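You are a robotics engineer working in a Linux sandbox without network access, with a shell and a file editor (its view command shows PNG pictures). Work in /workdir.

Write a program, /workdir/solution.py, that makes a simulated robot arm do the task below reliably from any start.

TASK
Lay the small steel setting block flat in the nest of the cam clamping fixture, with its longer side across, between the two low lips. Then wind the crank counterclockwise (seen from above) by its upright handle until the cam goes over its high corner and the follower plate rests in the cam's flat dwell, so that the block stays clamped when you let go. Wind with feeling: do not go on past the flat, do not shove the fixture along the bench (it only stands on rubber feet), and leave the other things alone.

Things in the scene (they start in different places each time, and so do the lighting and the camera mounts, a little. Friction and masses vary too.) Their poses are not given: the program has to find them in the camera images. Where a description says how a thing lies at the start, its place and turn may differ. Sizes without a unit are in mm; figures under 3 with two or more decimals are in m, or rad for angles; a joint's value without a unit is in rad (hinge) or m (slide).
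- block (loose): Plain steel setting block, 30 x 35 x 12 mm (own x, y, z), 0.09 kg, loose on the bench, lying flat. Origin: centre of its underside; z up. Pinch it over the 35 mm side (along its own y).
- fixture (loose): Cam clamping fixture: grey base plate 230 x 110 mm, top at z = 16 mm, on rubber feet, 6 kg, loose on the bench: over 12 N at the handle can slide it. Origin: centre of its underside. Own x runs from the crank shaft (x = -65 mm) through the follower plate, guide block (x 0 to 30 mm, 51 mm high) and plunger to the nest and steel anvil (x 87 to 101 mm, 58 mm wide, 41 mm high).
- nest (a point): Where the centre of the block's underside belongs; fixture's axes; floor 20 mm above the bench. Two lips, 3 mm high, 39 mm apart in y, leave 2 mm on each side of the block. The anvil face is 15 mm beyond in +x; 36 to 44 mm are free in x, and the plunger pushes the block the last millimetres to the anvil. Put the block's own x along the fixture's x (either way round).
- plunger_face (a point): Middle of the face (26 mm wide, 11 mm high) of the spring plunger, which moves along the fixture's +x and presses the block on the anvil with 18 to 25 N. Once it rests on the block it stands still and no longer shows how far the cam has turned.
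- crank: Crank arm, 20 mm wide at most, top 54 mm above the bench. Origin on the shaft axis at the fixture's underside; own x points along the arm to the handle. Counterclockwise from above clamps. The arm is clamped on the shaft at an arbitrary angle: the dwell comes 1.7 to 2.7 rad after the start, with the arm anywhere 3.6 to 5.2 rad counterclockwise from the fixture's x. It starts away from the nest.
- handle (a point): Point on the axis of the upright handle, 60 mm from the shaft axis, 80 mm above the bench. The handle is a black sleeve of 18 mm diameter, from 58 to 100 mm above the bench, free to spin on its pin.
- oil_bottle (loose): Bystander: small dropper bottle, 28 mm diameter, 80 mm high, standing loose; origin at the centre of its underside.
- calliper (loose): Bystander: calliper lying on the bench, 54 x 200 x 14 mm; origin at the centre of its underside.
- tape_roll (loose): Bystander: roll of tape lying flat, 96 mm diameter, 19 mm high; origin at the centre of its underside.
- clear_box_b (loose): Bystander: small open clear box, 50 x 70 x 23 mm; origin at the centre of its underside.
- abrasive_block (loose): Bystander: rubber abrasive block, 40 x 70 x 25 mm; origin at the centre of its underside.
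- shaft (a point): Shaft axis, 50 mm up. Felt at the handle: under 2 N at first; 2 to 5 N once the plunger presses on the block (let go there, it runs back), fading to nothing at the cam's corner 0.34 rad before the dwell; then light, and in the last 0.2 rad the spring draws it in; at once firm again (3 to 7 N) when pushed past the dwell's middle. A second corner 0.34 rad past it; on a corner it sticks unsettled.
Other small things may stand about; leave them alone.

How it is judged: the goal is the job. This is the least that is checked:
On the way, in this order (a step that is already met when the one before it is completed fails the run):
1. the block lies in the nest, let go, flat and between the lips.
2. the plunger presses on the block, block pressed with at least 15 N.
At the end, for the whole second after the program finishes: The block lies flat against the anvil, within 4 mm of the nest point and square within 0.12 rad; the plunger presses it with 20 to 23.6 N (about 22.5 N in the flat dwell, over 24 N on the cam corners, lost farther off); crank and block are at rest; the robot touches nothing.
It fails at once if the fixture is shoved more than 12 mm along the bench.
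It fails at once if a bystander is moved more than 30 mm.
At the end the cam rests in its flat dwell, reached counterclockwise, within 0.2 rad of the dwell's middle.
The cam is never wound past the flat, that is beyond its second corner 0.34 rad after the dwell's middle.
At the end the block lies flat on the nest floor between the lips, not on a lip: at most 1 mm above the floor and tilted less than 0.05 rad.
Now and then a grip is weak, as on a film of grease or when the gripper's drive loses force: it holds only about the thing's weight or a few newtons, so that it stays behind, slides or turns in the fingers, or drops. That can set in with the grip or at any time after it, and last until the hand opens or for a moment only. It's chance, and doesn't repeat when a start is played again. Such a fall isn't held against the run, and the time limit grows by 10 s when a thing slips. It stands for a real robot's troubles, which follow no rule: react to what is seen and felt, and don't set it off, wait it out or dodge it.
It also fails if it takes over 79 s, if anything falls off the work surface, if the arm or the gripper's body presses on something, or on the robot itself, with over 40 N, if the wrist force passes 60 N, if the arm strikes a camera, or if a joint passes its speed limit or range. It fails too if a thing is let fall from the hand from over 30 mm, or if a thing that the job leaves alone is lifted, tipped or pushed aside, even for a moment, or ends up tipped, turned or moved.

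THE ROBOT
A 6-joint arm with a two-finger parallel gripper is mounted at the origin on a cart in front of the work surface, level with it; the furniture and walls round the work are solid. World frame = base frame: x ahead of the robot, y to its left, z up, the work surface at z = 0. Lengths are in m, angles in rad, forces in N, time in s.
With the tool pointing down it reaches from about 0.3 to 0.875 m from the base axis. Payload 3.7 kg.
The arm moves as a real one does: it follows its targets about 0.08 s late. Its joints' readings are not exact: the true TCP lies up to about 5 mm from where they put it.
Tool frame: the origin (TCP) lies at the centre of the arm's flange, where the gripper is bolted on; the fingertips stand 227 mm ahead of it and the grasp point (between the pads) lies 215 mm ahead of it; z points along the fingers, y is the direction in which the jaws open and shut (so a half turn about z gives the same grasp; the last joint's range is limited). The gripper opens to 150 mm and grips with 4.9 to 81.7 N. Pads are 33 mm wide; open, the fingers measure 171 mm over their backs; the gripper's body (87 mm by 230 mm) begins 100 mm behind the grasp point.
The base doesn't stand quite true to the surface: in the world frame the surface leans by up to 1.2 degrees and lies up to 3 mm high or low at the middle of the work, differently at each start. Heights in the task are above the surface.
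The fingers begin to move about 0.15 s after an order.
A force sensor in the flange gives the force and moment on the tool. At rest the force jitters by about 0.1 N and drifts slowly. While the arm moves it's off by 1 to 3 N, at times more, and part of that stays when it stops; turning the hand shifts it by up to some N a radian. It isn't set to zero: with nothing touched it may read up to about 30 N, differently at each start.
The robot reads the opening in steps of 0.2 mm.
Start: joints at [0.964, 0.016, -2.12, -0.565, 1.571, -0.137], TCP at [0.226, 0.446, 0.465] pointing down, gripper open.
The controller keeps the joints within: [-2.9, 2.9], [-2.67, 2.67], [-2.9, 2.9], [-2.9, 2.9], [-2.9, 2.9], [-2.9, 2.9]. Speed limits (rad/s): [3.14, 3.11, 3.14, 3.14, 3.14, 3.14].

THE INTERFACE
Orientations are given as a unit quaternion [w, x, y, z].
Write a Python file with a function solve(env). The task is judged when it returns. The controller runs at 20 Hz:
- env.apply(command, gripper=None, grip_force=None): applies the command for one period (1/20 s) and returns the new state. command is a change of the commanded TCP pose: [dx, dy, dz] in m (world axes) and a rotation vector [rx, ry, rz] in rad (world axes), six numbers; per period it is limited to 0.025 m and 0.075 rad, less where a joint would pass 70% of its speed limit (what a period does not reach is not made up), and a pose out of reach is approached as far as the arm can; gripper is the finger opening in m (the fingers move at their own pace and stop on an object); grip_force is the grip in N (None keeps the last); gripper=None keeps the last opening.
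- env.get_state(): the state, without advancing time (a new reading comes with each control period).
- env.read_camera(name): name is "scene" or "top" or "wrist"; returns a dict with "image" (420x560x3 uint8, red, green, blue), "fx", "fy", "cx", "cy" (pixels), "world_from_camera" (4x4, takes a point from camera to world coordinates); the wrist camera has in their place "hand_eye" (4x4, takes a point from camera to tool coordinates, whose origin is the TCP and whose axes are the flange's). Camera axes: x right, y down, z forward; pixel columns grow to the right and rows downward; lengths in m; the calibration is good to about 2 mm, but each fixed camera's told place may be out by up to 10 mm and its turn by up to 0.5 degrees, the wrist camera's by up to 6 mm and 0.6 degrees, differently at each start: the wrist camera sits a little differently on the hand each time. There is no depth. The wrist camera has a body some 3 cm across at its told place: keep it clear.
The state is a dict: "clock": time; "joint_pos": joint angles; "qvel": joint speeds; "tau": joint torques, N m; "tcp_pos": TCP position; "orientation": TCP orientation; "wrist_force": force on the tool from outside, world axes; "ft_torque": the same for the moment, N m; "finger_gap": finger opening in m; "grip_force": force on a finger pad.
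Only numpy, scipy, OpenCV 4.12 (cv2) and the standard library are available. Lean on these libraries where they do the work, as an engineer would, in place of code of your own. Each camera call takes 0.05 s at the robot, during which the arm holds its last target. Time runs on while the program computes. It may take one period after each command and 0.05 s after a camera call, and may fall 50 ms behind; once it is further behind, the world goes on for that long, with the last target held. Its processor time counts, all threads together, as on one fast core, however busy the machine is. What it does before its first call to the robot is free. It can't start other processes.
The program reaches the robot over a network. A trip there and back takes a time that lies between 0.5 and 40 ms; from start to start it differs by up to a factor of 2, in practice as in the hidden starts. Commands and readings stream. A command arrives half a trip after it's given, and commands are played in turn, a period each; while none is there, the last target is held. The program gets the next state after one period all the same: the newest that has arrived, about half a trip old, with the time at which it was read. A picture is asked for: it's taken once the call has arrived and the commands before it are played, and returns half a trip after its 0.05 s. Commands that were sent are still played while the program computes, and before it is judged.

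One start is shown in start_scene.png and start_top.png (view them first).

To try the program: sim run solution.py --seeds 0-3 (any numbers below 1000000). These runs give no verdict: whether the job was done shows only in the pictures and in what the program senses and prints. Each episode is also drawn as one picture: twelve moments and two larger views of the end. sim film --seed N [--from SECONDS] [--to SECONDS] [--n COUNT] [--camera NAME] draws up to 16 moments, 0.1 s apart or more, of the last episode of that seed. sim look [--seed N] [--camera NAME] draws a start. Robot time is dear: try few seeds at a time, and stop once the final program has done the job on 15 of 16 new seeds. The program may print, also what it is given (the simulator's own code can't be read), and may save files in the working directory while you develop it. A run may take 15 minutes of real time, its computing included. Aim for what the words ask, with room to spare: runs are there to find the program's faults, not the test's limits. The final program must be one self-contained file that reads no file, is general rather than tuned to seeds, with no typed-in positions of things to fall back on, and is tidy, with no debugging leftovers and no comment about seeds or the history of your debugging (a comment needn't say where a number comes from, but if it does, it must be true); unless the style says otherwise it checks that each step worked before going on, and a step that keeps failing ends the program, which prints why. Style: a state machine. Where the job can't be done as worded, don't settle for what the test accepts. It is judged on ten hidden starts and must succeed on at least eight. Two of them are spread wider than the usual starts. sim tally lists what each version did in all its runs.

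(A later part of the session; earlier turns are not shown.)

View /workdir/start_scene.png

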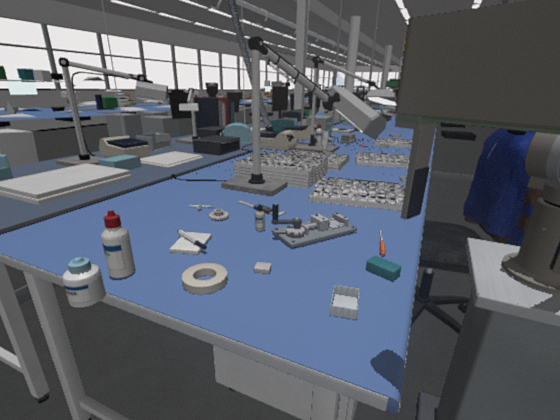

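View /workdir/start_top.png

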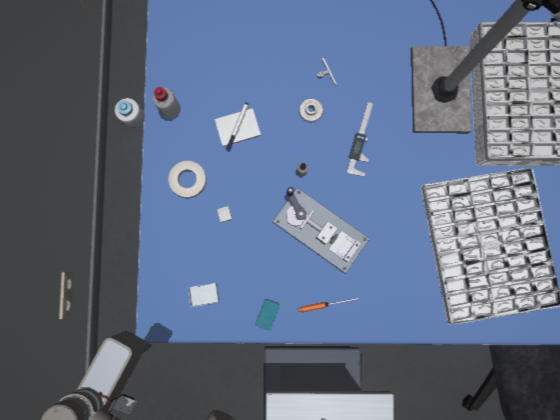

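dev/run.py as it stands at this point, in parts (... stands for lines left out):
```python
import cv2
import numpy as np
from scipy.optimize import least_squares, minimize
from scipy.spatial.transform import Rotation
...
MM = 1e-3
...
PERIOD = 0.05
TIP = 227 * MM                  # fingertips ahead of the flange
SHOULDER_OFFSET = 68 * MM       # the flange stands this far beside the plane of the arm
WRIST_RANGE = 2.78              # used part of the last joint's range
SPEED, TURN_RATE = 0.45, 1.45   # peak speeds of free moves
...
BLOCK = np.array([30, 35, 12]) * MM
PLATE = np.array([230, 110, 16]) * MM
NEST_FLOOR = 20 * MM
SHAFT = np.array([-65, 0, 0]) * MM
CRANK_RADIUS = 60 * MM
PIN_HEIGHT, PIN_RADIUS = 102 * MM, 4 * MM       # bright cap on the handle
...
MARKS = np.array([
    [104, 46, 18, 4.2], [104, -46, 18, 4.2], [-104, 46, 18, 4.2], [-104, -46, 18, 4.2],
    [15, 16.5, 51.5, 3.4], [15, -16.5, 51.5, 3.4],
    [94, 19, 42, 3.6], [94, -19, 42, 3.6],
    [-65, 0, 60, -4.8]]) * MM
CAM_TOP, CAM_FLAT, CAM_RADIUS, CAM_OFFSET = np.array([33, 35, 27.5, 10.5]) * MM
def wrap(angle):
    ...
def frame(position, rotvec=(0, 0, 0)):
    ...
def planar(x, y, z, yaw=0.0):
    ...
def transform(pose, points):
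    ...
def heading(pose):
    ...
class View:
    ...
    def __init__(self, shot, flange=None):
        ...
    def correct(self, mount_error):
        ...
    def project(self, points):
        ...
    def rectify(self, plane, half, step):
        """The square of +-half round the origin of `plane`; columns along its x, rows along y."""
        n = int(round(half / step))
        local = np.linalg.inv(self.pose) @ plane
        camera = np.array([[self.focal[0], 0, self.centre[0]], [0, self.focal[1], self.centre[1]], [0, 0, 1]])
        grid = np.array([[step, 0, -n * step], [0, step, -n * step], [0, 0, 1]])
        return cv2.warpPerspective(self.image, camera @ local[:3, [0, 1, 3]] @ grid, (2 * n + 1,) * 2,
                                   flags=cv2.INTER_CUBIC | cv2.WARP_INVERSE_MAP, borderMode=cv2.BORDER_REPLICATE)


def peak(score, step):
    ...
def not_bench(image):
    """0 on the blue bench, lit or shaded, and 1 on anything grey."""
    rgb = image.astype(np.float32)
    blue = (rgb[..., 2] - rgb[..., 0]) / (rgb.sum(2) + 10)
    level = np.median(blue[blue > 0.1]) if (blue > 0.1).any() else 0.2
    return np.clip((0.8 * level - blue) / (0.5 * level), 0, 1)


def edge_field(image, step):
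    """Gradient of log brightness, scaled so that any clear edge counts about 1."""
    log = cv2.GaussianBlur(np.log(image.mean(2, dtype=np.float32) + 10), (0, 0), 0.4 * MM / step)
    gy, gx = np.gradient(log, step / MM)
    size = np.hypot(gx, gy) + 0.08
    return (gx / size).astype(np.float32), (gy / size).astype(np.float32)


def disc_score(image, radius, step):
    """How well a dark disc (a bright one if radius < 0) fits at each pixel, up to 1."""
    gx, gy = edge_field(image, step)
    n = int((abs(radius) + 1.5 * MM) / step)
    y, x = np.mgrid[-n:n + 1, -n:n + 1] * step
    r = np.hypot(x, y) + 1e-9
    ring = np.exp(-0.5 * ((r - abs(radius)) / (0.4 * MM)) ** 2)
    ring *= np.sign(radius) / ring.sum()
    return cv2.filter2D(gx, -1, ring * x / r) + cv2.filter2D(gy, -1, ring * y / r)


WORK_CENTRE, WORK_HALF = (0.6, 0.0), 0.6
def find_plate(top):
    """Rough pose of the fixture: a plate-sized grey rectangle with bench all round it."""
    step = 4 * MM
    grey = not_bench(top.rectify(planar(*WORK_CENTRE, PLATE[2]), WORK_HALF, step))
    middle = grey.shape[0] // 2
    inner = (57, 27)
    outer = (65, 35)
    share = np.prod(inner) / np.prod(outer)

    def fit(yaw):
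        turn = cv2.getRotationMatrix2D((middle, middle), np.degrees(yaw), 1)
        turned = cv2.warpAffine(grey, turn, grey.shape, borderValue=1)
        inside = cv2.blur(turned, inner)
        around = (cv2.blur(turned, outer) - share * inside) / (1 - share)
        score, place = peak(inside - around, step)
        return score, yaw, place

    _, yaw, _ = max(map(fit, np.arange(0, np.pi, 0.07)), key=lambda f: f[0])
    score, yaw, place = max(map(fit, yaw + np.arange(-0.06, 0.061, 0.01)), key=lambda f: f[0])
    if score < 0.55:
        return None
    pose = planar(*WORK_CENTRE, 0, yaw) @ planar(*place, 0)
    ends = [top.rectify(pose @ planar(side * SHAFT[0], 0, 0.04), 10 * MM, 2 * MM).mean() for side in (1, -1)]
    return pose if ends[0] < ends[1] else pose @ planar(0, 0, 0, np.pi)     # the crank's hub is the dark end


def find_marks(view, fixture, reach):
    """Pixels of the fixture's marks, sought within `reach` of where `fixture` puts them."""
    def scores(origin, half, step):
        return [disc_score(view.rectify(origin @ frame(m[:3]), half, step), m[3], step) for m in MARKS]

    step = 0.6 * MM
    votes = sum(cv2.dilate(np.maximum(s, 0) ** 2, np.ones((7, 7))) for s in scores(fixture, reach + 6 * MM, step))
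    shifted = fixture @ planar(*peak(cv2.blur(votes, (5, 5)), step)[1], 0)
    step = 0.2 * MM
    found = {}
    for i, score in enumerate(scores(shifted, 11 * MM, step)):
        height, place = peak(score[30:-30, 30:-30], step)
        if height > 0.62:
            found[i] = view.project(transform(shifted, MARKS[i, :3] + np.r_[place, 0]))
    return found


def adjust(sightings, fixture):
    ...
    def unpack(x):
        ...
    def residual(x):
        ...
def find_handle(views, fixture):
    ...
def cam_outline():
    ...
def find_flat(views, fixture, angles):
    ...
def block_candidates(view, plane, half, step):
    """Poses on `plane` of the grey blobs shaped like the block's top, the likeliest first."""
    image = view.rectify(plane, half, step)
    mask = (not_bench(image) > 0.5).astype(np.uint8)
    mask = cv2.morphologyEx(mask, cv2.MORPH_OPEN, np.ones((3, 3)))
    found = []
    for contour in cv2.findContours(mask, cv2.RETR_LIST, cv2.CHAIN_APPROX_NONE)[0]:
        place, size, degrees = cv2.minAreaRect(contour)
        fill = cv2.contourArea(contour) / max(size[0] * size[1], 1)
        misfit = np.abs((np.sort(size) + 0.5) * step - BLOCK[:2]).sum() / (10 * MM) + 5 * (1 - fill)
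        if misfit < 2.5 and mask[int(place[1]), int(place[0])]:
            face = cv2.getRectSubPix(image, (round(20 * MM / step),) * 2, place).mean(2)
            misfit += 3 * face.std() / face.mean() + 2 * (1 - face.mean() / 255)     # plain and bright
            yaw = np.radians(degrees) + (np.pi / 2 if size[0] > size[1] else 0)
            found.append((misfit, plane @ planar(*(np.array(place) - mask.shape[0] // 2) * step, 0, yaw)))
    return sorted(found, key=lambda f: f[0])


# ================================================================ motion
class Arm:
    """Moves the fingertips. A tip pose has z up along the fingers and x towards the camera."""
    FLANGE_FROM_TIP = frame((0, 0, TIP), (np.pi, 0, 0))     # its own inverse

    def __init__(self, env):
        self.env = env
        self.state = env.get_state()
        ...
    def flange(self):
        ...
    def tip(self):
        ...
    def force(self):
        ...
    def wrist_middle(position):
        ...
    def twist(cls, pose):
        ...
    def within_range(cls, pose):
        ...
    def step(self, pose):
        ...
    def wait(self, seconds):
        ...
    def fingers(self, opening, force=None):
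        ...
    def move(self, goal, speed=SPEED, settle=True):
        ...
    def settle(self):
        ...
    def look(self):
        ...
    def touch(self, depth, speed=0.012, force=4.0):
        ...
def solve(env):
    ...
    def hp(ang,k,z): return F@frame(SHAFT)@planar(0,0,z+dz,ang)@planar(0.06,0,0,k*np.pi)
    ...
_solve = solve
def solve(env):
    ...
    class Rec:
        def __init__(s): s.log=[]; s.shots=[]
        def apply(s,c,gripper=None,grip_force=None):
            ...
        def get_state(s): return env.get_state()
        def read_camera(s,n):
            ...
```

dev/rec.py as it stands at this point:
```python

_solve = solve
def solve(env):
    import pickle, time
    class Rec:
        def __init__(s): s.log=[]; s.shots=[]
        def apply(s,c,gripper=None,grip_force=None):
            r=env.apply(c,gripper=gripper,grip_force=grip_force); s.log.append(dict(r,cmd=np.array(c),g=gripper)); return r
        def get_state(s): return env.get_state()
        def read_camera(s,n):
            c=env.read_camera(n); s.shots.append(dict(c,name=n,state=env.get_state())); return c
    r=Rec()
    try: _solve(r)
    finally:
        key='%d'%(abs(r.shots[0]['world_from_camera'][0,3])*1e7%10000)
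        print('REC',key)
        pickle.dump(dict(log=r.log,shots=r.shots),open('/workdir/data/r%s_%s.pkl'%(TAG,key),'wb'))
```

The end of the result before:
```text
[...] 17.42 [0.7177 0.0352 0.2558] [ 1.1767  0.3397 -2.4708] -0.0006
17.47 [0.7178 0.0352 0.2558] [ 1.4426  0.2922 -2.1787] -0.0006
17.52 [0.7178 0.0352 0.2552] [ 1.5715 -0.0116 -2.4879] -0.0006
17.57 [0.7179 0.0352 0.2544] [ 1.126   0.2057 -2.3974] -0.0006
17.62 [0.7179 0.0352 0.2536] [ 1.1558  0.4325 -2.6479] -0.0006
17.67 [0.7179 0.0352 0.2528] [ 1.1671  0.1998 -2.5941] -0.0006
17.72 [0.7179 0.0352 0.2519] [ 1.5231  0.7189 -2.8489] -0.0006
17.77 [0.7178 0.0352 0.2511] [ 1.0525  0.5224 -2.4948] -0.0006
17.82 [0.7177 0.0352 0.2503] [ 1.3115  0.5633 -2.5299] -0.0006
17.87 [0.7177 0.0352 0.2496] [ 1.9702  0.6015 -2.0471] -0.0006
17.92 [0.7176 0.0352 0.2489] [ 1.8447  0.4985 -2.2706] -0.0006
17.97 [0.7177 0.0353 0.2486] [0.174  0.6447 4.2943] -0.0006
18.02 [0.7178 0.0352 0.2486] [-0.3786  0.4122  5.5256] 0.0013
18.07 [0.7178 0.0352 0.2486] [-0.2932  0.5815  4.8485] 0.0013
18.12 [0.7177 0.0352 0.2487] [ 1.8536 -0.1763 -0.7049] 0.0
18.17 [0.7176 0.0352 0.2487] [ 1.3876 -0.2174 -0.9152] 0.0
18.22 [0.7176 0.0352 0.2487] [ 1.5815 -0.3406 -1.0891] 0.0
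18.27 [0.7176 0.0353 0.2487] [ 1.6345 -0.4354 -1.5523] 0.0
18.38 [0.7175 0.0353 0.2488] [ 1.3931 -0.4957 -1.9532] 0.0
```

```bash
cd /workdir; cat > solution.py <<'E'
"""Seat the setting block in the cam fixture's nest and wind the cam into its flat dwell.

The top camera says roughly where things are. Wrist pictures of the fixture's screw heads
then give its pose and calibrate the wrist camera. Heights are found by touch. The crank is
wound with the handle caged between the pads, so that it is pushed only along its circle,
until the far side of the dwell is felt; the cam's flat, seen beforehand, says where to
expect that and where to stop at the latest.

Poses are 4x4 matrices in the world frame with z up. A block pose is that of its top face.
"""
from collections import Counter

import cv2
import numpy as np
from scipy.optimize import least_squares
from scipy.spatial.transform import Rotation

cv2.setNumThreads(1)
MM = 1e-3

# The robot
PERIOD = 0.05
TIP = 227 * MM                  # fingertips ahead of the flange
PAD_WIDTH = 33 * MM
SHOULDER_OFFSET = 68 * MM       # the flange stands this far beside the plane of the arm
WRIST_RANGE = 2.78              # the part of the last joint's range that is used
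LOOK_REACH = (0.33, 0.82)       # distances from the base axis from which pictures are taken
WORK_CENTRE, WORK_HALF = (0.6, 0.0), 0.6        # square that holds all the arm can reach ahead
SPEED, TURN_RATE, TWIST_RATE = 0.45, 1.45, 1.9

# The things; places are in the fixture's frame
BLOCK = np.array([30, 35, 12]) * MM
PLATE = np.array([230, 110, 16]) * MM
NEST = np.array([72, 0, 20]) * MM
ANVIL_FACE = 87 * MM
LEAST_FREE = 36 * MM            # between anvil and plunger
SHAFT = np.array([-65, 0, 0]) * MM
CRANK_RADIUS = 60 * MM
HANDLE_RADIUS = 9 * MM
PIN_HEIGHT, PIN_RADIUS = 102 * MM, 4 * MM       # bright cap on the handle
CAM_TOP, CAM_FLAT, CAM_RADIUS, CAM_OFFSET = np.array([33, 35, 27.5, 10.5]) * MM
# Screw heads and the shaft's cap: x, y, z, radius (negative for a bright mark).
MARKS = np.array([
    [104, 46, 18.5, 4.2], [104, -46, 18.5, 4.2], [-104, 46, 18.5, 4.2], [-104, -46, 18.5, 4.2],
    [15, 16.5, 51.5, 3.4], [15, -16.5, 51.5, 3.4],
    [94, 19, 41.5, 3.6], [94, -19, 41.5, 3.6],
    [-65, 0, 61, -4.8]]) * MM

# The job
TRAVEL_HEIGHT = 125 * MM        # fingertips clear the handle with the block in them
GRIP_FORCE = 40
GRIP_DEPTH = 7.2 * MM           # leaves the fingertips above the lips
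GRIP_OFFSET = (PAD_WIDTH - BLOCK[0]) / 2        # pads flush with the block on the anvil's side
SEAT_X = ANVIL_FACE - LEAST_FREE / 2
CAGE_HEIGHT, CAGE_GAP, CAGE_OPEN = np.array([78, 22, 42]) * MM
DWELL_WINDOW = 0.17             # the dwell is felt for within this of where it was seen
DWELL_FORCE, JAM_FORCE = 2.2, 9.0
TRIES = 4


class Failure(Exception):
    """The job cannot go on."""


def wrap(angle):
    return (angle + np.pi) % (2 * np.pi) - np.pi


def frame(position, rotvec=(0, 0, 0)):
    pose = np.eye(4)
    pose[:3, :3] = Rotation.from_rotvec(rotvec).as_matrix()
    pose[:3, 3] = position
    return pose


def planar(x, y, z, yaw=0.0):
    return frame((x, y, z), (0, 0, yaw))


def raised(pose, height):
    return pose @ planar(0, 0, height)


def turned(pose, yaw):
    return pose @ planar(0, 0, 0, yaw)


def transform(pose, points):
    return np.asarray(points) @ pose[:3, :3].T + pose[:3, 3]


def heading(pose):
    return np.arctan2(pose[1, 0], pose[0, 0])


def relative(base, pose):
    """x, y, z and yaw of `pose` in the frame `base`."""
    local = np.linalg.inv(base) @ pose
    return np.r_[local[:3, 3], heading(local)]


# ------------------------------------------------------------------ vision

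class View:
    """One picture with its camera model."""

    def __init__(self, shot, flange=None):
        self.image = shot["image"]
        self.matrix = np.array([[shot["fx"], 0, shot["cx"]], [0, shot["fy"], shot["cy"]], [0, 0, 1]])
        self.told = shot["world_from_camera"] if flange is None else flange @ shot["hand_eye"]
        self.pose = self.told

    def correct(self, mount_error):
        self.pose = self.told @ mount_error
        return self

    def project(self, points):
        rays = (points - self.pose[:3, 3]) @ self.pose[:3, :3] @ self.matrix.T
        return rays[..., :2] / rays[..., 2:]

    def rectify(self, plane, half, step):
        """The square of +-half round the origin of `plane`; columns along its x, rows along y."""
        n = round(half / step)
        local = np.linalg.inv(self.pose) @ plane
        grid = np.array([[step, 0, -n * step], [0, step, -n * step], [0, 0, 1]])
        return cv2.warpPerspective(self.image, self.matrix @ local[:3, [0, 1, 3]] @ grid, (2 * n + 1,) * 2,
                                   flags=cv2.INTER_CUBIC | cv2.WARP_INVERSE_MAP,
                                   borderMode=cv2.BORDER_REPLICATE)


def peak(score, step):
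    """The highest value of a square map and its place from the map's middle."""
    _, height, _, place = cv2.minMaxLoc(score)
    return height, (np.array(place) - score.shape[0] // 2) * step


def not_bench(image):
    """0 on the blue bench, lit or shaded, and 1 on anything grey."""
    rgb = image.astype(np.float32)
    blue = (rgb[..., 2] - rgb[..., 0]) / (rgb.sum(2) + 10)
    level = np.median(blue[blue > 0.1]) if (blue > 0.1).any() else 0.2
    return np.clip((0.8 * level - blue) / (0.5 * level), 0, 1)


def edge_field(image, step):
    """Gradient of log brightness, scaled so that any clear edge counts about 1."""
    log = cv2.GaussianBlur(np.log(image.mean(2, dtype=np.float32) + 10), (0, 0), 0.4 * MM / step)
    gy, gx = np.gradient(log, step / MM)
    size = np.hypot(gx, gy) + 0.08
    return (gx / size).astype(np.float32), (gy / size).astype(np.float32)


def disc_score(image, radius, step):
    """How well a dark disc (a bright one if radius < 0) fits at each pixel, up to 1."""
    gx, gy = edge_field(image, step)
    n = int((abs(radius) + 1.5 * MM) / step)
    y, x = np.mgrid[-n:n + 1, -n:n + 1] * step
    r = np.hypot(x, y) + 1e-9
    ring = np.exp(-0.5 * ((r - abs(radius)) / (0.4 * MM)) ** 2)
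    ring *= np.sign(radius) / ring.sum()
    return cv2.filter2D(gx, -1, ring * x / r) + cv2.filter2D(gy, -1, ring * y / r)


def find_plate(top):
    """Rough pose of the fixture: a plate-sized grey rectangle with bench all round it."""
    step = 4 * MM
    grey = not_bench(top.rectify(planar(*WORK_CENTRE, PLATE[2]), WORK_HALF, step))
    middle = grey.shape[0] // 2
    inner = (PLATE[:2] / step).astype(int) | 1
    outer = inner + 8
    share = inner.prod() / outer.prod()

    def fit(yaw):
        turn = cv2.getRotationMatrix2D((middle, middle), np.degrees(yaw), 1)
        image = cv2.warpAffine(grey, turn, grey.shape, borderValue=1)
        inside = cv2.blur(image, inner)
        around = (cv2.blur(image, outer) - share * inside) / (1 - share)
        return *peak(inside - around, step), yaw

    yaw = max(map(fit, np.arange(0, np.pi, 0.07)), key=lambda f: f[0])[2]
    score, place, yaw = max(map(fit, yaw + np.linspace(-0.06, 0.06, 13)), key=lambda f: f[0])
    if score < 0.5:
        return None
    pose = planar(*WORK_CENTRE, 0, yaw) @ planar(*place, 0)
    hub, nest = (top.rectify(pose @ planar(x, 0, 40 * MM), 10 * MM, 2 * MM).mean()
                 for x in (SHAFT[0], -SHAFT[0]))
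    return pose if hub < nest else turned(pose, np.pi)


def find_marks(view, fixture, reach):
    """Pixels of the fixture's marks, sought within `reach` of where `fixture` puts them."""
    def scores(origin, half, step):
        return [disc_score(view.rectify(origin @ frame(m[:3]), half, step), m[3], step) for m in MARKS]

    step = 0.6 * MM
    votes = sum(cv2.dilate(np.maximum(score, 0) ** 2, np.ones((7, 7)))
                for score in scores(fixture, reach + 6 * MM, step))
    shifted = fixture @ planar(*peak(cv2.blur(votes, (5, 5)), step)[1], 0)
    step = 0.2 * MM
    found = {}
    for i, score in enumerate(scores(shifted, 11 * MM, step)):
        height, place = peak(score[30:-30, 30:-30], step)
        if height > 0.62:
            found[i] = view.project(transform(shifted, MARKS[i, :3] + np.r_[place, 0]))
    return found


def mark_errors(view, marks, fixture):
    return view.project(transform(fixture, MARKS[list(marks), :3])) - list(marks.values())


def adjust(sightings, fixture):
    """Bundle adjustment: the fixture's pose, the wrist camera's mount error, the pixel error."""
    prior = np.r_[[3 * MM] * 3, [0.005] * 3, [1.0] * 3, 0.012, 0.012, 1.0]

    def unpack(x):
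        return fixture @ frame(x[6:9], x[9:]), frame(x[:3], x[3:6])

    def errors(x):
        pose, mount = unpack(x)
        return np.concatenate([mark_errors(view.correct(mount), marks, pose) for view, marks in sightings])

    best = least_squares(lambda x: np.r_[errors(x).ravel(), 0.4 * x / prior], np.zeros(12),
                         loss="soft_l1", f_scale=0.5, x_scale=0.01).x
    return *unpack(best), np.median(np.linalg.norm(errors(best), axis=1))


def align(view, fixture):
    """The fixture's pose as this one picture has it, for measuring things against the fixture."""
    marks = find_marks(view, fixture, 6 * MM)
    if len(marks) < 3:
        return fixture
    prior = np.array([5 * MM, 5 * MM, 1 * MM, 0.01])
    best = least_squares(lambda x: np.r_[mark_errors(view, marks, fixture @ planar(*x)).ravel(), 0.4 * x / prior],
                         np.zeros(4), loss="soft_l1", f_scale=0.5, x_scale=0.01).x
    return fixture @ planar(*best)


def find_handle(views, fixture):
    """Angle of the crank from the fixture's x, by the bright cap on the black handle; and the fit."""
    step, half = 0.5 * MM, CRANK_RADIUS + 12 * MM
    angles = np.arange(0, 2 * np.pi, 0.005)
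    radii = CRANK_RADIUS + np.linspace(-1.5, 1.5, 7)[:, None] * MM
    cols, rows = (((half + radii * f(angles)) / step).astype(np.float32) for f in (np.cos, np.sin))
    total = 0
    for view in views:
        image = view.rectify(raised(fixture @ frame(SHAFT), PIN_HEIGHT), half, step)
        score = disc_score(image, -PIN_RADIUS, step) + 0.5 * disc_score(image, HANDLE_RADIUS, step)
        total = total + np.maximum(cv2.remap(score, cols, rows, cv2.INTER_LINEAR).max(0), 0)
    return angles[np.argmax(total)], total.max() / len(views)


def cam_outline():
    """Points and outward normals, as complex numbers, of the flat (facing +x) and its flanks."""
    corner = np.arccos((CAM_FLAT - CAM_OFFSET) / CAM_RADIUS)
    flat = np.linspace(-0.9, 0.9, 30) * CAM_RADIUS * np.sin(corner)
    flank = corner + np.linspace(0.05, 0.9, 20)
    flanks = np.exp(1j * np.r_[flank, -flank])
    return np.r_[CAM_FLAT + 1j * flat, CAM_OFFSET + CAM_RADIUS * flanks], np.r_[np.ones(len(flat)), flanks]


def find_flat(views, fixture, low, high):
    """The angle from the fixture's x, between low and high, that the cam's flat faces; and the fit."""
    step, half = 0.4 * MM, 44 * MM
    angles = np.arange(low, high, 0.01)
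    points, normals = (np.exp(1j * angles)[:, None] * part for part in cam_outline())
    total = 0
    for view in views:
        gx, gy = edge_field(view.rectify(raised(fixture @ frame(SHAFT), CAM_TOP), half, step), step)
        fits = []
        for grow in np.array([-0.6, 0, 0.6]) * MM:
            at = (points + grow * normals + half * (1 + 1j)) / step
            maps = at.real.astype(np.float32), at.imag.astype(np.float32)
            outward = (cv2.remap(gx, *maps, cv2.INTER_LINEAR) * normals.real
                       + cv2.remap(gy, *maps, cv2.INTER_LINEAR) * normals.imag)
            fits.append((np.minimum(outward, 0) ** 2).mean(1))
        total = total + np.max(fits, 0)
    return angles[np.argmax(total)], total.max() / len(views)


def block_blobs(view, plane, half, step):
    """(misfit, pose on `plane`) of the blobs on the bench that look like the block, best first."""
    image = view.rectify(plane, half, step)
    mask = cv2.morphologyEx((not_bench(image) > 0.5).astype(np.uint8), cv2.MORPH_OPEN, np.ones((3, 3)))
    found = []
    for contour in cv2.findContours(mask, cv2.RETR_LIST, cv2.CHAIN_APPROX_NONE)[0]:
        place, size, degrees = cv2.minAreaRect(contour)
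        fill = cv2.contourArea(contour) / max(size[0] * size[1], 1)
        misfit = np.abs((np.sort(size) + 0.5) * step - BLOCK[:2]).sum() / (10 * MM) + 5 * (1 - fill)
        if misfit < 2.5 and mask[int(place[1]), int(place[0])]:
            yaw = np.radians(degrees) + (np.pi / 2 if size[0] > size[1] else 0)
            found.append((misfit, plane @ planar(*(np.array(place) - mask.shape[0] // 2) * step, 0, yaw)))
    return sorted(found, key=lambda f: f[0])


def dullness(view, block):
    """0 for a plain bright face at `block`, more for a dark or patterned one."""
    face = view.rectify(block, 10 * MM, 2 * MM).mean(2)
    return 3 * face.std() / face.mean() + 2 * (1 - face.mean() / 255)


def outline_score(view, plane, reach, step):
    """How well the edges of a block square to `plane` fit, at each place within `reach`."""
    n, margin = round(reach / step), round(26 * MM / step)
    log = np.log(view.rectify(plane, (n + margin) * step, step).astype(np.float32) + 10)
    channels = cv2.transform(log, np.array([[1 / 3, 1 / 3, 1 / 3], [2, -2, 0], [0, -2, 2]]))
    channels = cv2.GaussianBlur(channels, (0, 0), 0.5 * MM / step)
    eye = transform(np.linalg.inv(plane), view.pose[:3, 3])
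    parallax = eye[:2] * BLOCK[2] / (eye[2] + BLOCK[2])     # of the underside against the top

    def width(length):
        return int(length / step) | 1

    total = 0
    for axis in (0, 1):
        image = channels if axis == 0 else np.ascontiguousarray(channels.transpose(1, 0, 2))
        slope = np.gradient(cv2.blur(image, (1, width(6 * MM))), step / MM, axis=1)
        edges = cv2.blur(np.log1p(np.linalg.norm(slope, axis=2) / 0.02), (1, width(0.9 * BLOCK[1 - axis])))
        edges = np.sqrt(np.maximum(edges - cv2.blur(edges, (width(5 * MM), 1)), 0)).astype(np.float32)

        def edge(across, along):
            at = n + margin + np.array([across, along]) / step
            part = cv2.getRectSubPix(edges, (2 * n + 1,) * 2, at)
            return part if axis == 0 else part.T

        for side in np.array([-0.5, 0.5]) * BLOCK[axis]:
            total = total + edge(side, 0)
            if eye[axis] / side > 3:
                total = total + 0.5 * edge(side + parallax[axis] - side * BLOCK[2] / eye[2], parallax[1 - axis])
    return total / 4


def find_outline(view, plane, reach, yaws, step=0.4 * MM):
    """(fit, pose) of the best block outline near the origin of `plane`."""
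    fits = []
    for yaw in yaws:
        score, place = peak(outline_score(view, turned(plane, yaw), reach, step), step)
        fits.append((score, turned(plane, yaw) @ planar(*place, 0)))
    return max(fits, key=lambda f: f[0])


# ------------------------------------------------------------------ motion

class Arm:
    """Moves the fingertips. A tip pose has z up along the fingers and x towards the camera."""

    FLIP = frame((0, 0, TIP), (np.pi, 0, 0))        # between tip and flange, either way

    def __init__(self, env):
        self.env = env
        self.state = env.get_state()
        self.target = self.tip
        self.eye = (self.FLIP @ env.read_camera("wrist")["hand_eye"])[:3, 3]
        self.mount_error = np.eye(4)
        self.last_held = self.target                # where the block was last felt in the fingers

    @property
    def flange(self):
        turn = Rotation.from_quat(np.roll(self.state["orientation"], -1))
        return frame(self.state["tcp_pos"], turn.as_rotvec())

    @property
    def tip(self):
        return self.flange @ self.FLIP

    @property
    def force(self):
        """Wrist force in the tip's axes, in which the sensor's offset changes least."""
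        return self.state["wrist_force"] @ self.tip[:3, :3]

    def holds(self, width):
        return abs(self.state["finger_gap"] - width) < 2 * MM

    @property
    def loaded(self):
        return self.state["finger_gap"] > BLOCK[0] - 2 * MM

    @staticmethod
    def neutral(pose):
        """Heading that the hand has at this place with the last joint at zero."""
        x, y = pose[:2, 3]
        return np.arctan2(y, x) - np.arcsin(SHOULDER_OFFSET / np.hypot(x, y))

    def twist(self, pose):
        return wrap(heading(pose) - self.neutral(pose))

    def within_range(self, pose):
        twist = self.twist(pose)
        return turned(pose, np.clip(twist, -WRIST_RANGE, WRIST_RANGE) - twist)

    def viewpoint(self, pose):
        """A reachable tip pose, headed like `pose`, that has the camera straight above it."""
        tip = pose @ planar(*-self.eye[:2], 0)
        radius = np.hypot(*tip[:2, 3])
        tip[:2, 3] *= np.clip(radius, *LOOK_REACH) / radius
        return self.within_range(tip)

    def step(self, pose):
        new, old = pose @ self.FLIP, self.target @ self.FLIP
        turn = Rotation.from_matrix(new[:3, :3] @ old[:3, :3].T).as_rotvec()
        self.state = self.env.apply(np.r_[new[:3, 3] - old[:3, 3], turn])
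        self.target = pose
        if self.holds(BLOCK[0]) or self.holds(BLOCK[1]):
            self.last_held = self.tip

    def wait(self, seconds):
        """Hold still; returns the mean force."""
        forces = []
        for _ in range(round(seconds / PERIOD)):
            self.step(self.target)
            forces.append(self.force)
        return np.mean(forces, 0)

    def fingers(self, opening, wait=True):
        self.state = self.env.apply(np.zeros(6), gripper=opening, grip_force=GRIP_FORCE)
        if wait:
            self.wait(0.25)
            for _ in range(20):
                gap = self.state["finger_gap"]
                self.wait(0.1)
                if abs(self.state["finger_gap"] - gap) < 0.5 * MM:
                    break

    def glide(self, goal, speed=SPEED):
        """Send a smooth straight move, turning the way that keeps the last joint in range."""
        start = self.target
        line = goal[:3, 3] - start[:3, 3]
        length = np.linalg.norm(line)
        twist = self.twist(goal) - self.twist(start)
        turn = twist + self.neutral(goal) - self.neutral(start)
        lean = Rotation.from_matrix(turned(start, turn)[:3, :3].T @ goal[:3, :3]).as_rotvec()
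        ramp = np.clip(max(np.sqrt(length / 0.8), np.sqrt(abs(turn) / 3)), 0.1, 0.45)
        cruise = max(length / speed, abs(turn) / TURN_RATE, abs(twist) / TWIST_RATE, ramp / 2)
        rate = np.convolve(np.ones(int(np.ceil(cruise / PERIOD))), np.hanning(round(ramp / PERIOD) + 2)[1:-1])
        for share in np.cumsum(rate) / rate.sum():
            pose = turned(start, share * turn) @ frame((0, 0, 0), share * lean)
            pose[:3, 3] = start[:3, 3] + share * line
            self.step(pose)

    def move(self, goal, speed=SPEED):
        """Glide to `goal` through free space, come to rest and check that the hand is there."""
        for _ in range(2):
            self.glide(goal, speed)
            self.wait(0.2)
            for _ in range(10):
                if np.abs(self.state["qvel"]).max() < 0.012:
                    break
                self.wait(PERIOD)
            error = relative(goal, self.tip)
            if np.linalg.norm(error[:3]) < 5 * MM and abs(error[3]) < 0.02:
                return
            self.target = self.tip
        raise Failure(f"the hand cannot get to {goal[:3, 3].round(3)}")

    def touch(self, depth, speed=0.015, force=4.0):
        """Go down by at most `depth`. If something is felt, stop on it and return True."""
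        zero = self.wait(0.15)[2]
        bottom = raised(self.target, -depth)
        for left in np.r_[np.arange(depth, 0, -speed * PERIOD)[1:], [0] * 4]:
            self.step(raised(bottom, left))
            if self.force[2] - zero > force:
                self.step(raised(self.target, relative(self.target, self.tip)[2] + 0.3 * MM))
                return True
        return False

    def look(self):
        shot = self.env.read_camera("wrist")
        self.state = self.env.get_state()
        return View(shot, self.flange).correct(self.mount_error)


# ------------------------------------------------------------------ the job

class Job:
    """The state machine. Each state is a method that returns the next state."""

    def __init__(self, env):
        self.env = env
        self.arm = Arm(env)
        self.fixture = None         # pose
        self.sightings = []         # (wrist view, marks found in it)
        self.candidates = []        # places on the bench where the block may lie
        self.block = None           # pose
        self.bench_spot = None      # tip pose in which the block was first gripped
        self.height_error = 0.0     # heights as felt less heights as seen
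        self.crank = None           # angle of the crank arm from the fixture's x
        self.dwell = None           # the same with the cam in its dwell
        self.cage_turn = 0.0        # which way round the hand is on the handle

    def run(self):
        visits = Counter()
        state, why = self.locate, ""
        while state is not None:
            visits[state] += 1
            if visits[state] > TRIES:
                raise Failure(f"{state.__name__} was tried {TRIES} times; last trouble: {why}")
            name = state.__name__
            state, trouble = state()
            why = trouble or why
            print(f"{self.arm.state['clock']:5.1f} s  {name}: {trouble or 'ok'}")

    # Helpers

    def level(self, pose, height):
        """`pose` moved to a height above the bench."""
        x, y, _, yaw = relative(self.fixture, pose)
        return self.fixture @ planar(x, y, height, yaw)

    def travel(self, goal):
        """Go up, across above everything, and down to `goal`."""
        arm = self.arm
        if relative(self.fixture, arm.target)[2] < TRAVEL_HEIGHT - 2 * MM:
            arm.glide(self.level(arm.target, TRAVEL_HEIGHT))
        if relative(self.fixture, goal)[2] < TRAVEL_HEIGHT - 2 * MM:
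            arm.glide(self.level(goal, TRAVEL_HEIGHT))
        arm.move(goal)

    def look_down_on(self, pose, height=TRAVEL_HEIGHT):
        """A picture from straight above `pose`, with the hand headed like it."""
        self.travel(self.arm.viewpoint(self.level(pose, height)))
        return self.arm.look()

    def seat_pose(self):
        """Tip pose with the block on the nest floor; the camera faces the crank if it can."""
        pose = self.fixture @ planar(SEAT_X - GRIP_OFFSET, 0, NEST[2] + BLOCK[2] - GRIP_DEPTH, np.pi)
        if abs(self.arm.twist(pose)) > WRIST_RANGE:
            pose = turned(pose, np.pi)
        return raised(pose, self.height_error)

    def cage_pose(self, angle):
        """Tip pose round the handle at a crank angle, with the pads square to its path."""
        hub = self.fixture @ planar(*SHAFT[:2], CAGE_HEIGHT + self.height_error, angle)
        return hub @ planar(CRANK_RADIUS, 0, 0, self.cage_turn)

    def block_in_nest(self, view, x_range):
        """Whether the picture shows the block square between the lips, with its x in range."""
        nest = align(view, self.fixture) @ planar(SEAT_X, 0, NEST[2] + BLOCK[2])
        score, block = find_outline(view, nest, 7 * MM, np.linspace(-0.15, 0.15, 11))
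        x, y, _, yaw = relative(nest, block)
        print("DBG nest", round(score, 2), round((x + SEAT_X) * 1e3, 1), round(y * 1e3, 1), round(yaw, 2))
        return score > 0.3 and x_range[0] < SEAT_X + x < x_range[1] and abs(y) < 2.1 * MM and abs(yaw) < 0.1

    # States

    def locate(self):
        """Find the fixture and the block roughly with the top camera."""
        top = View(self.env.read_camera("top"))
        self.fixture = find_plate(top)
        blobs = block_blobs(top, planar(*WORK_CENTRE, BLOCK[2]), WORK_HALF, 1.5 * MM)
        self.candidates = [pose for _, pose in sorted(blobs, key=lambda b: b[0] + dullness(top, b[1]))]
        if self.fixture is None or not self.candidates:
            return self.locate, "the top camera does not show the fixture and the block"
        return self.survey, None

    def survey(self):
        """Measure the fixture, the crank and the cam from three sides."""
        arm = self.arm
        arm.fingers(0.0, wait=False)
        heights = (TRAVEL_HEIGHT + 65 * MM, TRAVEL_HEIGHT)      # higher where the plate lies lengthwise
        poses = [self.fixture @ planar(-15 * MM, 0, heights[k % 2], k * np.pi / 2) for k in range(4)]
        poses = sorted(sorted(poses, key=lambda p: abs(arm.twist(p)))[:3], key=arm.twist)
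        if arm.twist(poses[1]) < arm.twist(arm.target):
            poses.reverse()
        views = []
        for pose in poses:
            arm.move(arm.viewpoint(pose))
            views.append(arm.look())
        for guess in (self.fixture, turned(self.fixture, np.pi)):
            self.sightings = [(view, find_marks(view, guess, 32 * MM)) for view in views]
            if min(len(marks) for _, marks in self.sightings) >= 5:
                fixture, mount_error, error = adjust(self.sightings, guess)
                if error < 1.0:
                    break
        else:
            return self.survey, "the fixture's screw heads are not where they should be"
        self.fixture, arm.mount_error = fixture, mount_error
        self.crank, handle_fit = find_handle(views, fixture)
        flat, flat_fit = find_flat(views, fixture, -3.0, -1.4)
        print("DBG survey", [len(m) for _, m in self.sightings], round(error, 2), fixture[:3, 3].round(3), round(heading(fixture), 2), self.crank, round(handle_fit, 2), round(flat, 2), round(flat_fit, 2))
        if handle_fit < 0.4 or flat_fit < 0.1:
            return self.survey, "the handle or the cam's flat is not seen"
        self.dwell = self.crank - flat
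        return self.find_block, None

    def find_block(self):
        """Measure the block on the bench from straight above, where only its top shows."""
        if not self.candidates:
            raise Failure("nothing on the bench looks like the block")
        guess = self.candidates.pop(0)
        guess = self.level(turned(guess, -self.arm.twist(guess)), BLOCK[2])
        self.arm.fingers(0.0, wait=False)
        blobs = block_blobs(self.look_down_on(guess), guess, 65 * MM, 0.4 * MM)
        print("DBG blobs", [(round(m, 2), p[:3, 3].round(3)) for m, p in blobs])
        if not blobs or blobs[0][0] > 1.4:
            return self.find_block, "seen from close by, this is not the block"
        self.block = blobs[0][1]
        return self.pick, None

    def pick(self):
        """Feel for the block's top with shut fingers, then grip its upper part."""
        arm = self.arm
        seat = self.seat_pose()
        offset = -GRIP_OFFSET * np.cos(relative(self.fixture, seat)[3])
        grips = [turned(self.block, half) @ planar(offset, 0, self.height_error) for half in (0, np.pi)]
        grip = min((g for g in grips if abs(arm.twist(g)) <= WRIST_RANGE),
                   key=lambda g: abs(arm.twist(g) - arm.twist(arm.target)) + abs(arm.twist(g) - arm.twist(seat)))
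        arm.fingers(0.0, wait=False)
        self.travel(raised(grip, 15 * MM))
        if not arm.touch(25 * MM):
            return self.search, "the block's top was not felt"
        top = arm.target
        print("DBG top", relative(grip, top)[2].round(4))
        if self.bench_spot is None:
            self.height_error = relative(grip, top)[2]
            self.bench_spot = raised(top, -GRIP_DEPTH)
        arm.glide(raised(top, 3 * MM))
        arm.fingers(BLOCK[1] + 14 * MM)
        if arm.touch(3 * MM + GRIP_DEPTH, speed=0.02):
            return self.search, "the fingers do not get down beside the block"
        arm.fingers(0.0)
        if not arm.holds(BLOCK[1]):
            arm.fingers(arm.state["finger_gap"] + 14 * MM)
            return self.search, "the fingers did not close on the block's long side"
        return self.carry, None

    def carry(self):
        """Bring the block over the nest and take a last close look at the fixture."""
        arm = self.arm
        arm.glide(self.level(arm.target, TRAVEL_HEIGHT), speed=0.25)
        if arm.loaded:
            self.travel(raised(self.seat_pose(), 32 * MM))
        if not arm.loaded:
            return self.search, "the block slipped out of the fingers"
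        view = arm.look()
        marks = find_marks(view, self.fixture, 4 * MM)
        if len(marks) >= 2:
            old = self.seat_pose()
            self.sightings.append((view, marks))
            self.fixture, arm.mount_error, _ = adjust(self.sightings, self.fixture)
            shift = relative(old, self.seat_pose())
            print("DBG hover", list(marks), (shift * 1e3).round(1), round(_, 2))
            self.height_error -= shift[2]
        return self.seat, None

    def seat(self):
        """Lower the block until the nest floor is felt, and let go."""
        arm = self.arm
        seat = self.seat_pose()
        arm.move(raised(seat, 28 * MM))
        landed = arm.touch(36 * MM, speed=0.018)
        print("DBG seat", (relative(seat, arm.target)[2] * 1e3).round(1), arm.state["finger_gap"])
        if not arm.loaded:
            return self.search, "the block slipped out of the fingers"
        if not landed or relative(seat, arm.target)[2] > 8 * MM:
            return self.put_back, "the block does not come down on the nest floor"
        arm.fingers(BLOCK[1] + 25 * MM)
        return self.check_seat, None

    def check_seat(self):
        self.arm.move(raised(self.arm.target, 30 * MM))
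        if not self.block_in_nest(self.arm.look(), (NEST[0] - 12 * MM, NEST[0] + 2 * MM)):
            return self.search, "the block is not seen between the lips"
        return self.engage, None

    def put_back(self):
        """Lay a badly held block where it came from, to grip it afresh."""
        arm = self.arm
        self.travel(raised(self.bench_spot, 25 * MM))
        if not arm.loaded:
            return self.search, "the block slipped out of the fingers"
        arm.touch(30 * MM, speed=0.018)
        arm.fingers(BLOCK[1] + 14 * MM)
        self.candidates = [self.bench_spot]
        return self.find_block, None

    def search(self):
        raise Failure("no search yet")

    def engage(self):
        """Bring the open fingers down round the handle and close them to a loose cage."""
        arm = self.arm
        self.cage_turn = 0.0
        if abs(arm.twist(self.cage_pose((self.crank + self.dwell) / 2))) > np.pi / 2:
            self.cage_turn = np.pi
        cage = self.cage_on_path(self.crank)
        arm.glide(self.level(arm.target, TRAVEL_HEIGHT))
        arm.fingers(CAGE_OPEN, wait=False)
        self.travel(raised(cage, 34 * MM))
        if arm.touch(34 * MM, speed=0.03):
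            return self.check_clamp, "the fingers came down on something at the handle"
        arm.fingers(CAGE_GAP)
        if not arm.holds(CAGE_GAP):
            arm.fingers(CAGE_OPEN)
            return self.check_clamp, "the fingers do not close round the handle"
        return self.wind, None

    def cage_on_path(self, angle):
        """The cage pose, skewed a little where the last joint would run out of range."""
        pose = self.cage_pose(angle)
        middle = self.arm.twist(self.cage_pose((self.crank + self.dwell) / 2))
        twist = middle + wrap(self.arm.twist(pose) - middle)
        return turned(pose, np.clip(twist, -WRIST_RANGE, WRIST_RANGE) - twist)

    def wind(self):
        """Push the handle round until it turns firm again after the corner, and let go."""
        arm = self.arm
        play = (CAGE_GAP / 2 - HANDLE_RADIUS) / CRANK_RADIUS    # the hand leads the handle by this
        angle, rate = self.crank, 0.0
        angles, pushes = [], []
        trouble = "the dwell was not felt"
        while angle < self.dwell + play + DWELL_WINDOW:
            rate = min(rate + 0.08, np.interp(self.dwell - angle, [0.3, 0.7], [0.25, 0.55]))
            angle += rate * PERIOD
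            arm.step(self.cage_on_path(angle))
            angles.append(angle)
            pushes.append(-arm.force[1] * np.cos(self.cage_turn))
            # The sensor's zero wanders as the hand turns, so only short rises are judged.
            now = np.median(pushes[-3:])
            past = np.array(pushes)
            if now - np.percentile(past[np.array(angles) > angle - 0.5], 20) > JAM_FORCE:
                trouble = "the crank is jammed"
                break
            if angle > self.dwell + play - DWELL_WINDOW and now - np.median(pushes[-14:]) > DWELL_FORCE:
                trouble = None
                break
        print("DBG wind", round(angle - self.dwell - play, 3), np.round(np.array(pushes[-45:]) - pushes[0], 1).tolist(), arm.state["finger_gap"])
        arm.fingers(CAGE_OPEN)
        return self.check_clamp, trouble

    def check_clamp(self):
        """Draw back and see that the flat lies on the follower and the block on the anvil."""
        yaw = relative(self.fixture, self.arm.target)[3]
        view = self.look_down_on(self.fixture @ planar(0, 0, 0, yaw), TRAVEL_HEIGHT + 30 * MM)
        fixture = align(view, self.fixture)
        self.crank, handle_fit = find_handle([view], fixture)
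        print("DBG clamp", round(self.crank - self.dwell, 3), round(handle_fit, 2), (relative(self.fixture, fixture) * 1e3).round(1), find_flat([view], fixture, -1, 1))
        if handle_fit < 0.5:
            return self.check_clamp, "the handle is not seen"
        if self.crank < self.dwell - 0.12:
            return self.engage, "the cam stands short of its dwell"
        if self.crank > self.dwell + 0.12:
            raise Failure("the cam stands beyond its dwell")
        if not self.block_in_nest(view, (NEST[0] - 3 * MM, NEST[0] + 3 * MM)):
            return self.check_clamp, "the block is not seen against the anvil"
        return None, None


def solve(env):
    try:
        Job(env).run()
        print("Done: the block is clamped and the cam rests in its dwell.")
    except Failure as failure:
        print(f"Stopped: {failure}.")
E
sed -i "s/r.shots\[0\]\['world_from_camera'\]/r.shots[1]['world_from_camera']/" dev/rec.py
cat > dev/go.sh <<'E'
#!/bin/bash
# usage: go.sh tag seeds [extra]
cd /workdir; (cat solution.py; echo "TAG='$1'"; [ -n "$3" ] && cat $3; cat dev/rec.py) > dev/run.py; sim run dev/run.py --seeds $2
E
chmod +x dev/go.sh; dev/go.sh a 2-7
```

```text
seed 2: ran (33.23 s, 0.68 s of it while the program computed)
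  peaks (forces smoothed over 0.04 s; joint_speed as a share of its limit): {'wrist_N': 9.44, 'joint_speed': 0.51}
  printed:
      0.0 s  locate: ok
    DBG survey [8, 8, 8] 0.18 [ 0.56  -0.019 -0.008] 1.39 2.23 0.99 -2.43 0.47
      5.9 s  survey: ok
    DBG blobs [(np.float64(0.42), array([0.623, 0.329, 0.009]))]
      8.4 s  find_block: ok
    DBG top 0.0034
     12.9 s  pick: ok
    DBG hover [0, 4, 5, 8] [ 0.3 -0.2 -0.2  2.6] 0.29
     16.6 s  carry: ok
    DBG seat 0.8 0.034515
     19.4 s  seat: ok
    DBG nest 1.1 69.0 0.8 -0.0
     20.1 s  check_seat: ok
     24.0 s  engage: ok
    DBG wind 0.048 [8.0, 7.4, 7.0, 7.0, 8.0, 7.0, 6.3, 5.9, 6.7, 6.3, 6.0, 6.2, 6.1, 5.7, 5.0, 4.3, 4.0, 4.0, 3.9, 3.6, 3.5, 3.8, 2.8, 3.1, 2.4, 2.4, 2.6, 2.5, 2.9, 3.0, 2.8, 3.3, 1.2, 2.3, 2.2, 2.4, 2.6, 2.6, 2.3, 2.6, 2.8, 3.3, 4.4, 5.6, 6.2] 0.021948
     30.4 s  wind: ok
    DBG clamp 0.005 0.96 [ 0.1  0.3 -0.6  0. ] (np.float64(0.010000000000000897), np.float64(0.2428003734348127))
    DBG nest 0.87 72.6 1.2 0.0
     31.8 s  check_clamp: ok
    Done: the block is clamped and the cam rests in its dwell.
    REC 8713
seed 3: ran (36.93 s, 0.67 s of it while the program computed)
  peaks (forces smoothed over 0.04 s; joint_speed as a share of its limit): {'wrist_N': 13.06, 'joint_speed': 0.61}
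  printed:
      0.0 s  locate: ok
    DBG survey [9, 9, 8] 0.2 [ 0.557 -0.034 -0.005] -1.0 1.82 0.89 -2.01 0.32
      5.9 s  survey: ok
    DBG blobs [(np.float64(0.32), array([0.459, 0.382, 0.009]))]
      8.1 s  find_block: ok
    DBG top -0.0026
     14.8 s  pick: ok
    DBG hover [4, 5, 8] [-0.1  0.2  0.3 -4.1] 0.23
     17.9 s  carry: ok
    DBG seat 2.3 0.034515
     20.6 s  seat: ok
    DBG nest 1.03 70.6 -0.4 -0.0
     21.3 s  check_seat: ok
     27.8 s  engage: ok
    DBG wind 0.027 [4.3, 3.9, 4.0, 4.0, 3.3, 3.9, 3.5, 3.1, 2.8, 2.8, 2.5, 1.5, 1.1, 1.6, 1.1, 0.7, 0.8, 0.6, 0.8, 0.7, -0.0, -0.4, -0.6, -1.0, -1.6, -1.4, -1.4, -0.7, -1.0, -0.6, -0.9, -1.3, -3.2, -1.9, -1.4, -1.9, -2.5, -1.7, -1.9, -2.1, -1.9, -1.0, 0.3, 1.6, 2.3] 0.022125
     33.3 s  wind: ok
    DBG clamp -3.83 0.46 [ 0.   0.  -0.7  0.3] (np.float64(-0.00999999999999912), np.float64(0.2242108417764657))
     34.3 s  check_clamp: the handle is not seen
    DBG clamp -3.83 0.47 [ 0.3  0.1 -0.7 -0.2] (np.float64(-0.00999999999999912), np.float64(0.22499986788240636))
     34.7 s  check_clamp: the handle is not seen
    DBG clamp -3.83 0.44 [ 0.2 -0.1 -0.6 -0.2] (np.float64(-0.00999999999999912), np.float64(0.2419718132300532))
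     35.1 s  check_clamp: the handle is not seen
    DBG clamp -3.83 0.45 [ 0.1 -0.1 -0.8 -0.3] (np.float64(-0.00999999999999912), np.float64(0.23994779020311693))
     35.5 s  check_clamp: the handle is not seen
    Stopped: check_clamp was tried 4 times; last trouble: the handle is not seen.
    REC 8333
seed 4: ran (31.36 s, 0.57 s of it while the program computed)
  peaks (forces smoothed over 0.04 s; joint_speed as a share of its limit): {'wrist_N': 12.43, 'joint_speed': 0.51}
  printed:
      0.0 s  locate: ok
    DBG survey [9, 9, 7] 0.21 [ 0.537 -0.041 -0.004] 1.35 2.65 0.5 -1.85 0.28
      5.8 s  survey: ok
    DBG blobs [(np.float64(0.38), array([0.521, 0.314, 0.009]))]
      8.4 s  find_block: ok
    DBG top 0.0047
     13.5 s  pick: ok
    DBG hover [0, 4, 5, 8] [ 0.2 -0.2 -0.7  1.3] 0.37
     16.3 s  carry: ok
    DBG seat 1.9 0.034692
     19.1 s  seat: ok
    DBG nest 0.97 69.0 1.6 0.03
     19.7 s  check_seat: ok
     23.4 s  engage: ok
    DBG wind 0.012 [5.1, 5.4, 5.0, 4.9, 4.3, 4.2, 4.0, 3.7, 4.1, 3.4, 4.0, 3.6, 3.1, 3.3, 3.2, 1.9, 1.6, 0.9, 0.9, 0.3, -0.2, -0.4, -0.4, -0.3, -0.4, -1.1, -1.6, -1.8, -1.3, -1.1, -1.9, -1.9, -1.8, -2.4, -1.5, -1.1, -1.2, -1.4, -0.9, -1.2, -1.3, -0.4, 0.1, 1.2, 2.0] 0.021948
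     28.5 s  wind: ok
    DBG clamp -0.03 0.88 [-0.1  0.2 -0.4 -0.8] (np.float64(8.881784197001252e-16), np.float64(0.22727633544567377))
    DBG nest 0.91 72.2 2.0 0.0
     29.9 s  check_clamp: ok
    Done: the block is clamped and the cam rests in its dwell.
    REC 1606
seed 5: ran (11.05 s, 0.28 s of it while the program computed)
  peaks (forces smoothed over 0.04 s; joint_speed as a share of its limit): {'wrist_N': 2.0, 'joint_speed': 0.53}
  printed:
      0.0 s  locate: ok
    DBG survey [7, 9, 9] 0.18 [ 0.447  0.101 -0.007] -1.56 2.5500000000000003 0.49 -2.67 0.31
      5.5 s  survey: ok
    DBG blobs []
      8.0 s  find_block: seen from close by, this is not the block
    DBG blobs [(np.float64(1.55), array([0.76 , 0.077, 0.003]))]
      9.8 s  find_block: seen from close by, this is not the block
    Stopped: nothing on the bench looks like the block.
    REC 2507
seed 6: ran (32.36 s, 0.68 s of it while the program computed)
  peaks (forces smoothed over 0.04 s; joint_speed as a share of its limit): {'wrist_N': 8.29, 'joint_speed': 0.52}
  printed:
      0.0 s  locate: ok
    DBG survey [9, 9, 9] 0.3 [0.574 0.024 0.003] -0.27 1.7750000000000001 0.9 -2.05 0.37
      5.8 s  survey: ok
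    DBG blobs [(np.float64(0.37), array([0.575, 0.418, 0.018]))]
      8.6 s  find_block: ok
    DBG top -0.0036
     13.5 s  pick: ok
    DBG hover [0, 1, 4, 6, 7] [  0.1  -0.8  -0.2 -10. ] 0.28
     16.5 s  carry: ok
    DBG seat 2.0 0.034515
     19.3 s  seat: ok
    DBG nest 0.93 68.2 0.4 0.0
     19.9 s  check_seat: ok
     24.4 s  engage: ok
    DBG wind 0.021 [11.2, 12.2, 11.9, 11.7, 12.1, 12.1, 12.1, 12.2, 11.9, 10.9, 11.4, 11.1, 11.1, 10.9, 10.4, 10.0, 10.4, 10.1, 10.5, 10.0, 10.0, 10.4, 9.7, 8.9, 9.0, 9.0, 8.8, 8.4, 7.6, 8.2, 8.3, 7.8, 8.0, 7.9, 8.3, 7.9, 8.1, 8.4, 8.3, 8.6, 8.2, 8.3, 9.0, 10.7, 11.0] 0.021948
     29.9 s  wind: ok
    DBG clamp -0.0 0.59 [-0.1  0.1 -0.2  0.5] (np.float64(0.010000000000000897), np.float64(0.2627548848844697))
    DBG nest 0.93 72.2 0.7 -0.03
     30.9 s  check_clamp: ok
    Done: the block is clamped and the cam rests in its dwell.
    REC 7929
seed 7: ran (15.58 s, 0.31 s of it while the program computed)
  peaks (forces smoothed over 0.04 s; joint_speed as a share of its limit): {'wrist_N': 9.19, 'joint_speed': 0.52}
  printed:
      0.0 s  locate: ok
    DBG survey [9, 9, 9] 0.25 [ 0.554  0.062 -0.003] -0.17 2.455 0.64 -1.94 0.34
      5.7 s  survey: ok
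    DBG blobs [(np.float64(0.35), array([0.48 , 0.443, 0.016]))]
      8.2 s  find_block: ok
    DBG top -0.0003
     13.4 s  pick: ok
     14.3 s  carry: the block slipped out of the fingers
    Stopped: no search yet.
    REC 4976
seed 2 drawn, picture: /workdir/pics/film_10_2.png
seed 3 drawn, picture: /workdir/pics/film_10_3.png
seed 4 drawn, picture: /workdir/pics/film_10_4.png
seed 5 drawn, picture: /workdir/pics/film_10_5.png
seed 6 drawn, picture: /workdir/pics/film_10_6.png
seed 7 drawn, picture: /workdir/pics/film_10_7.png
6 run
```

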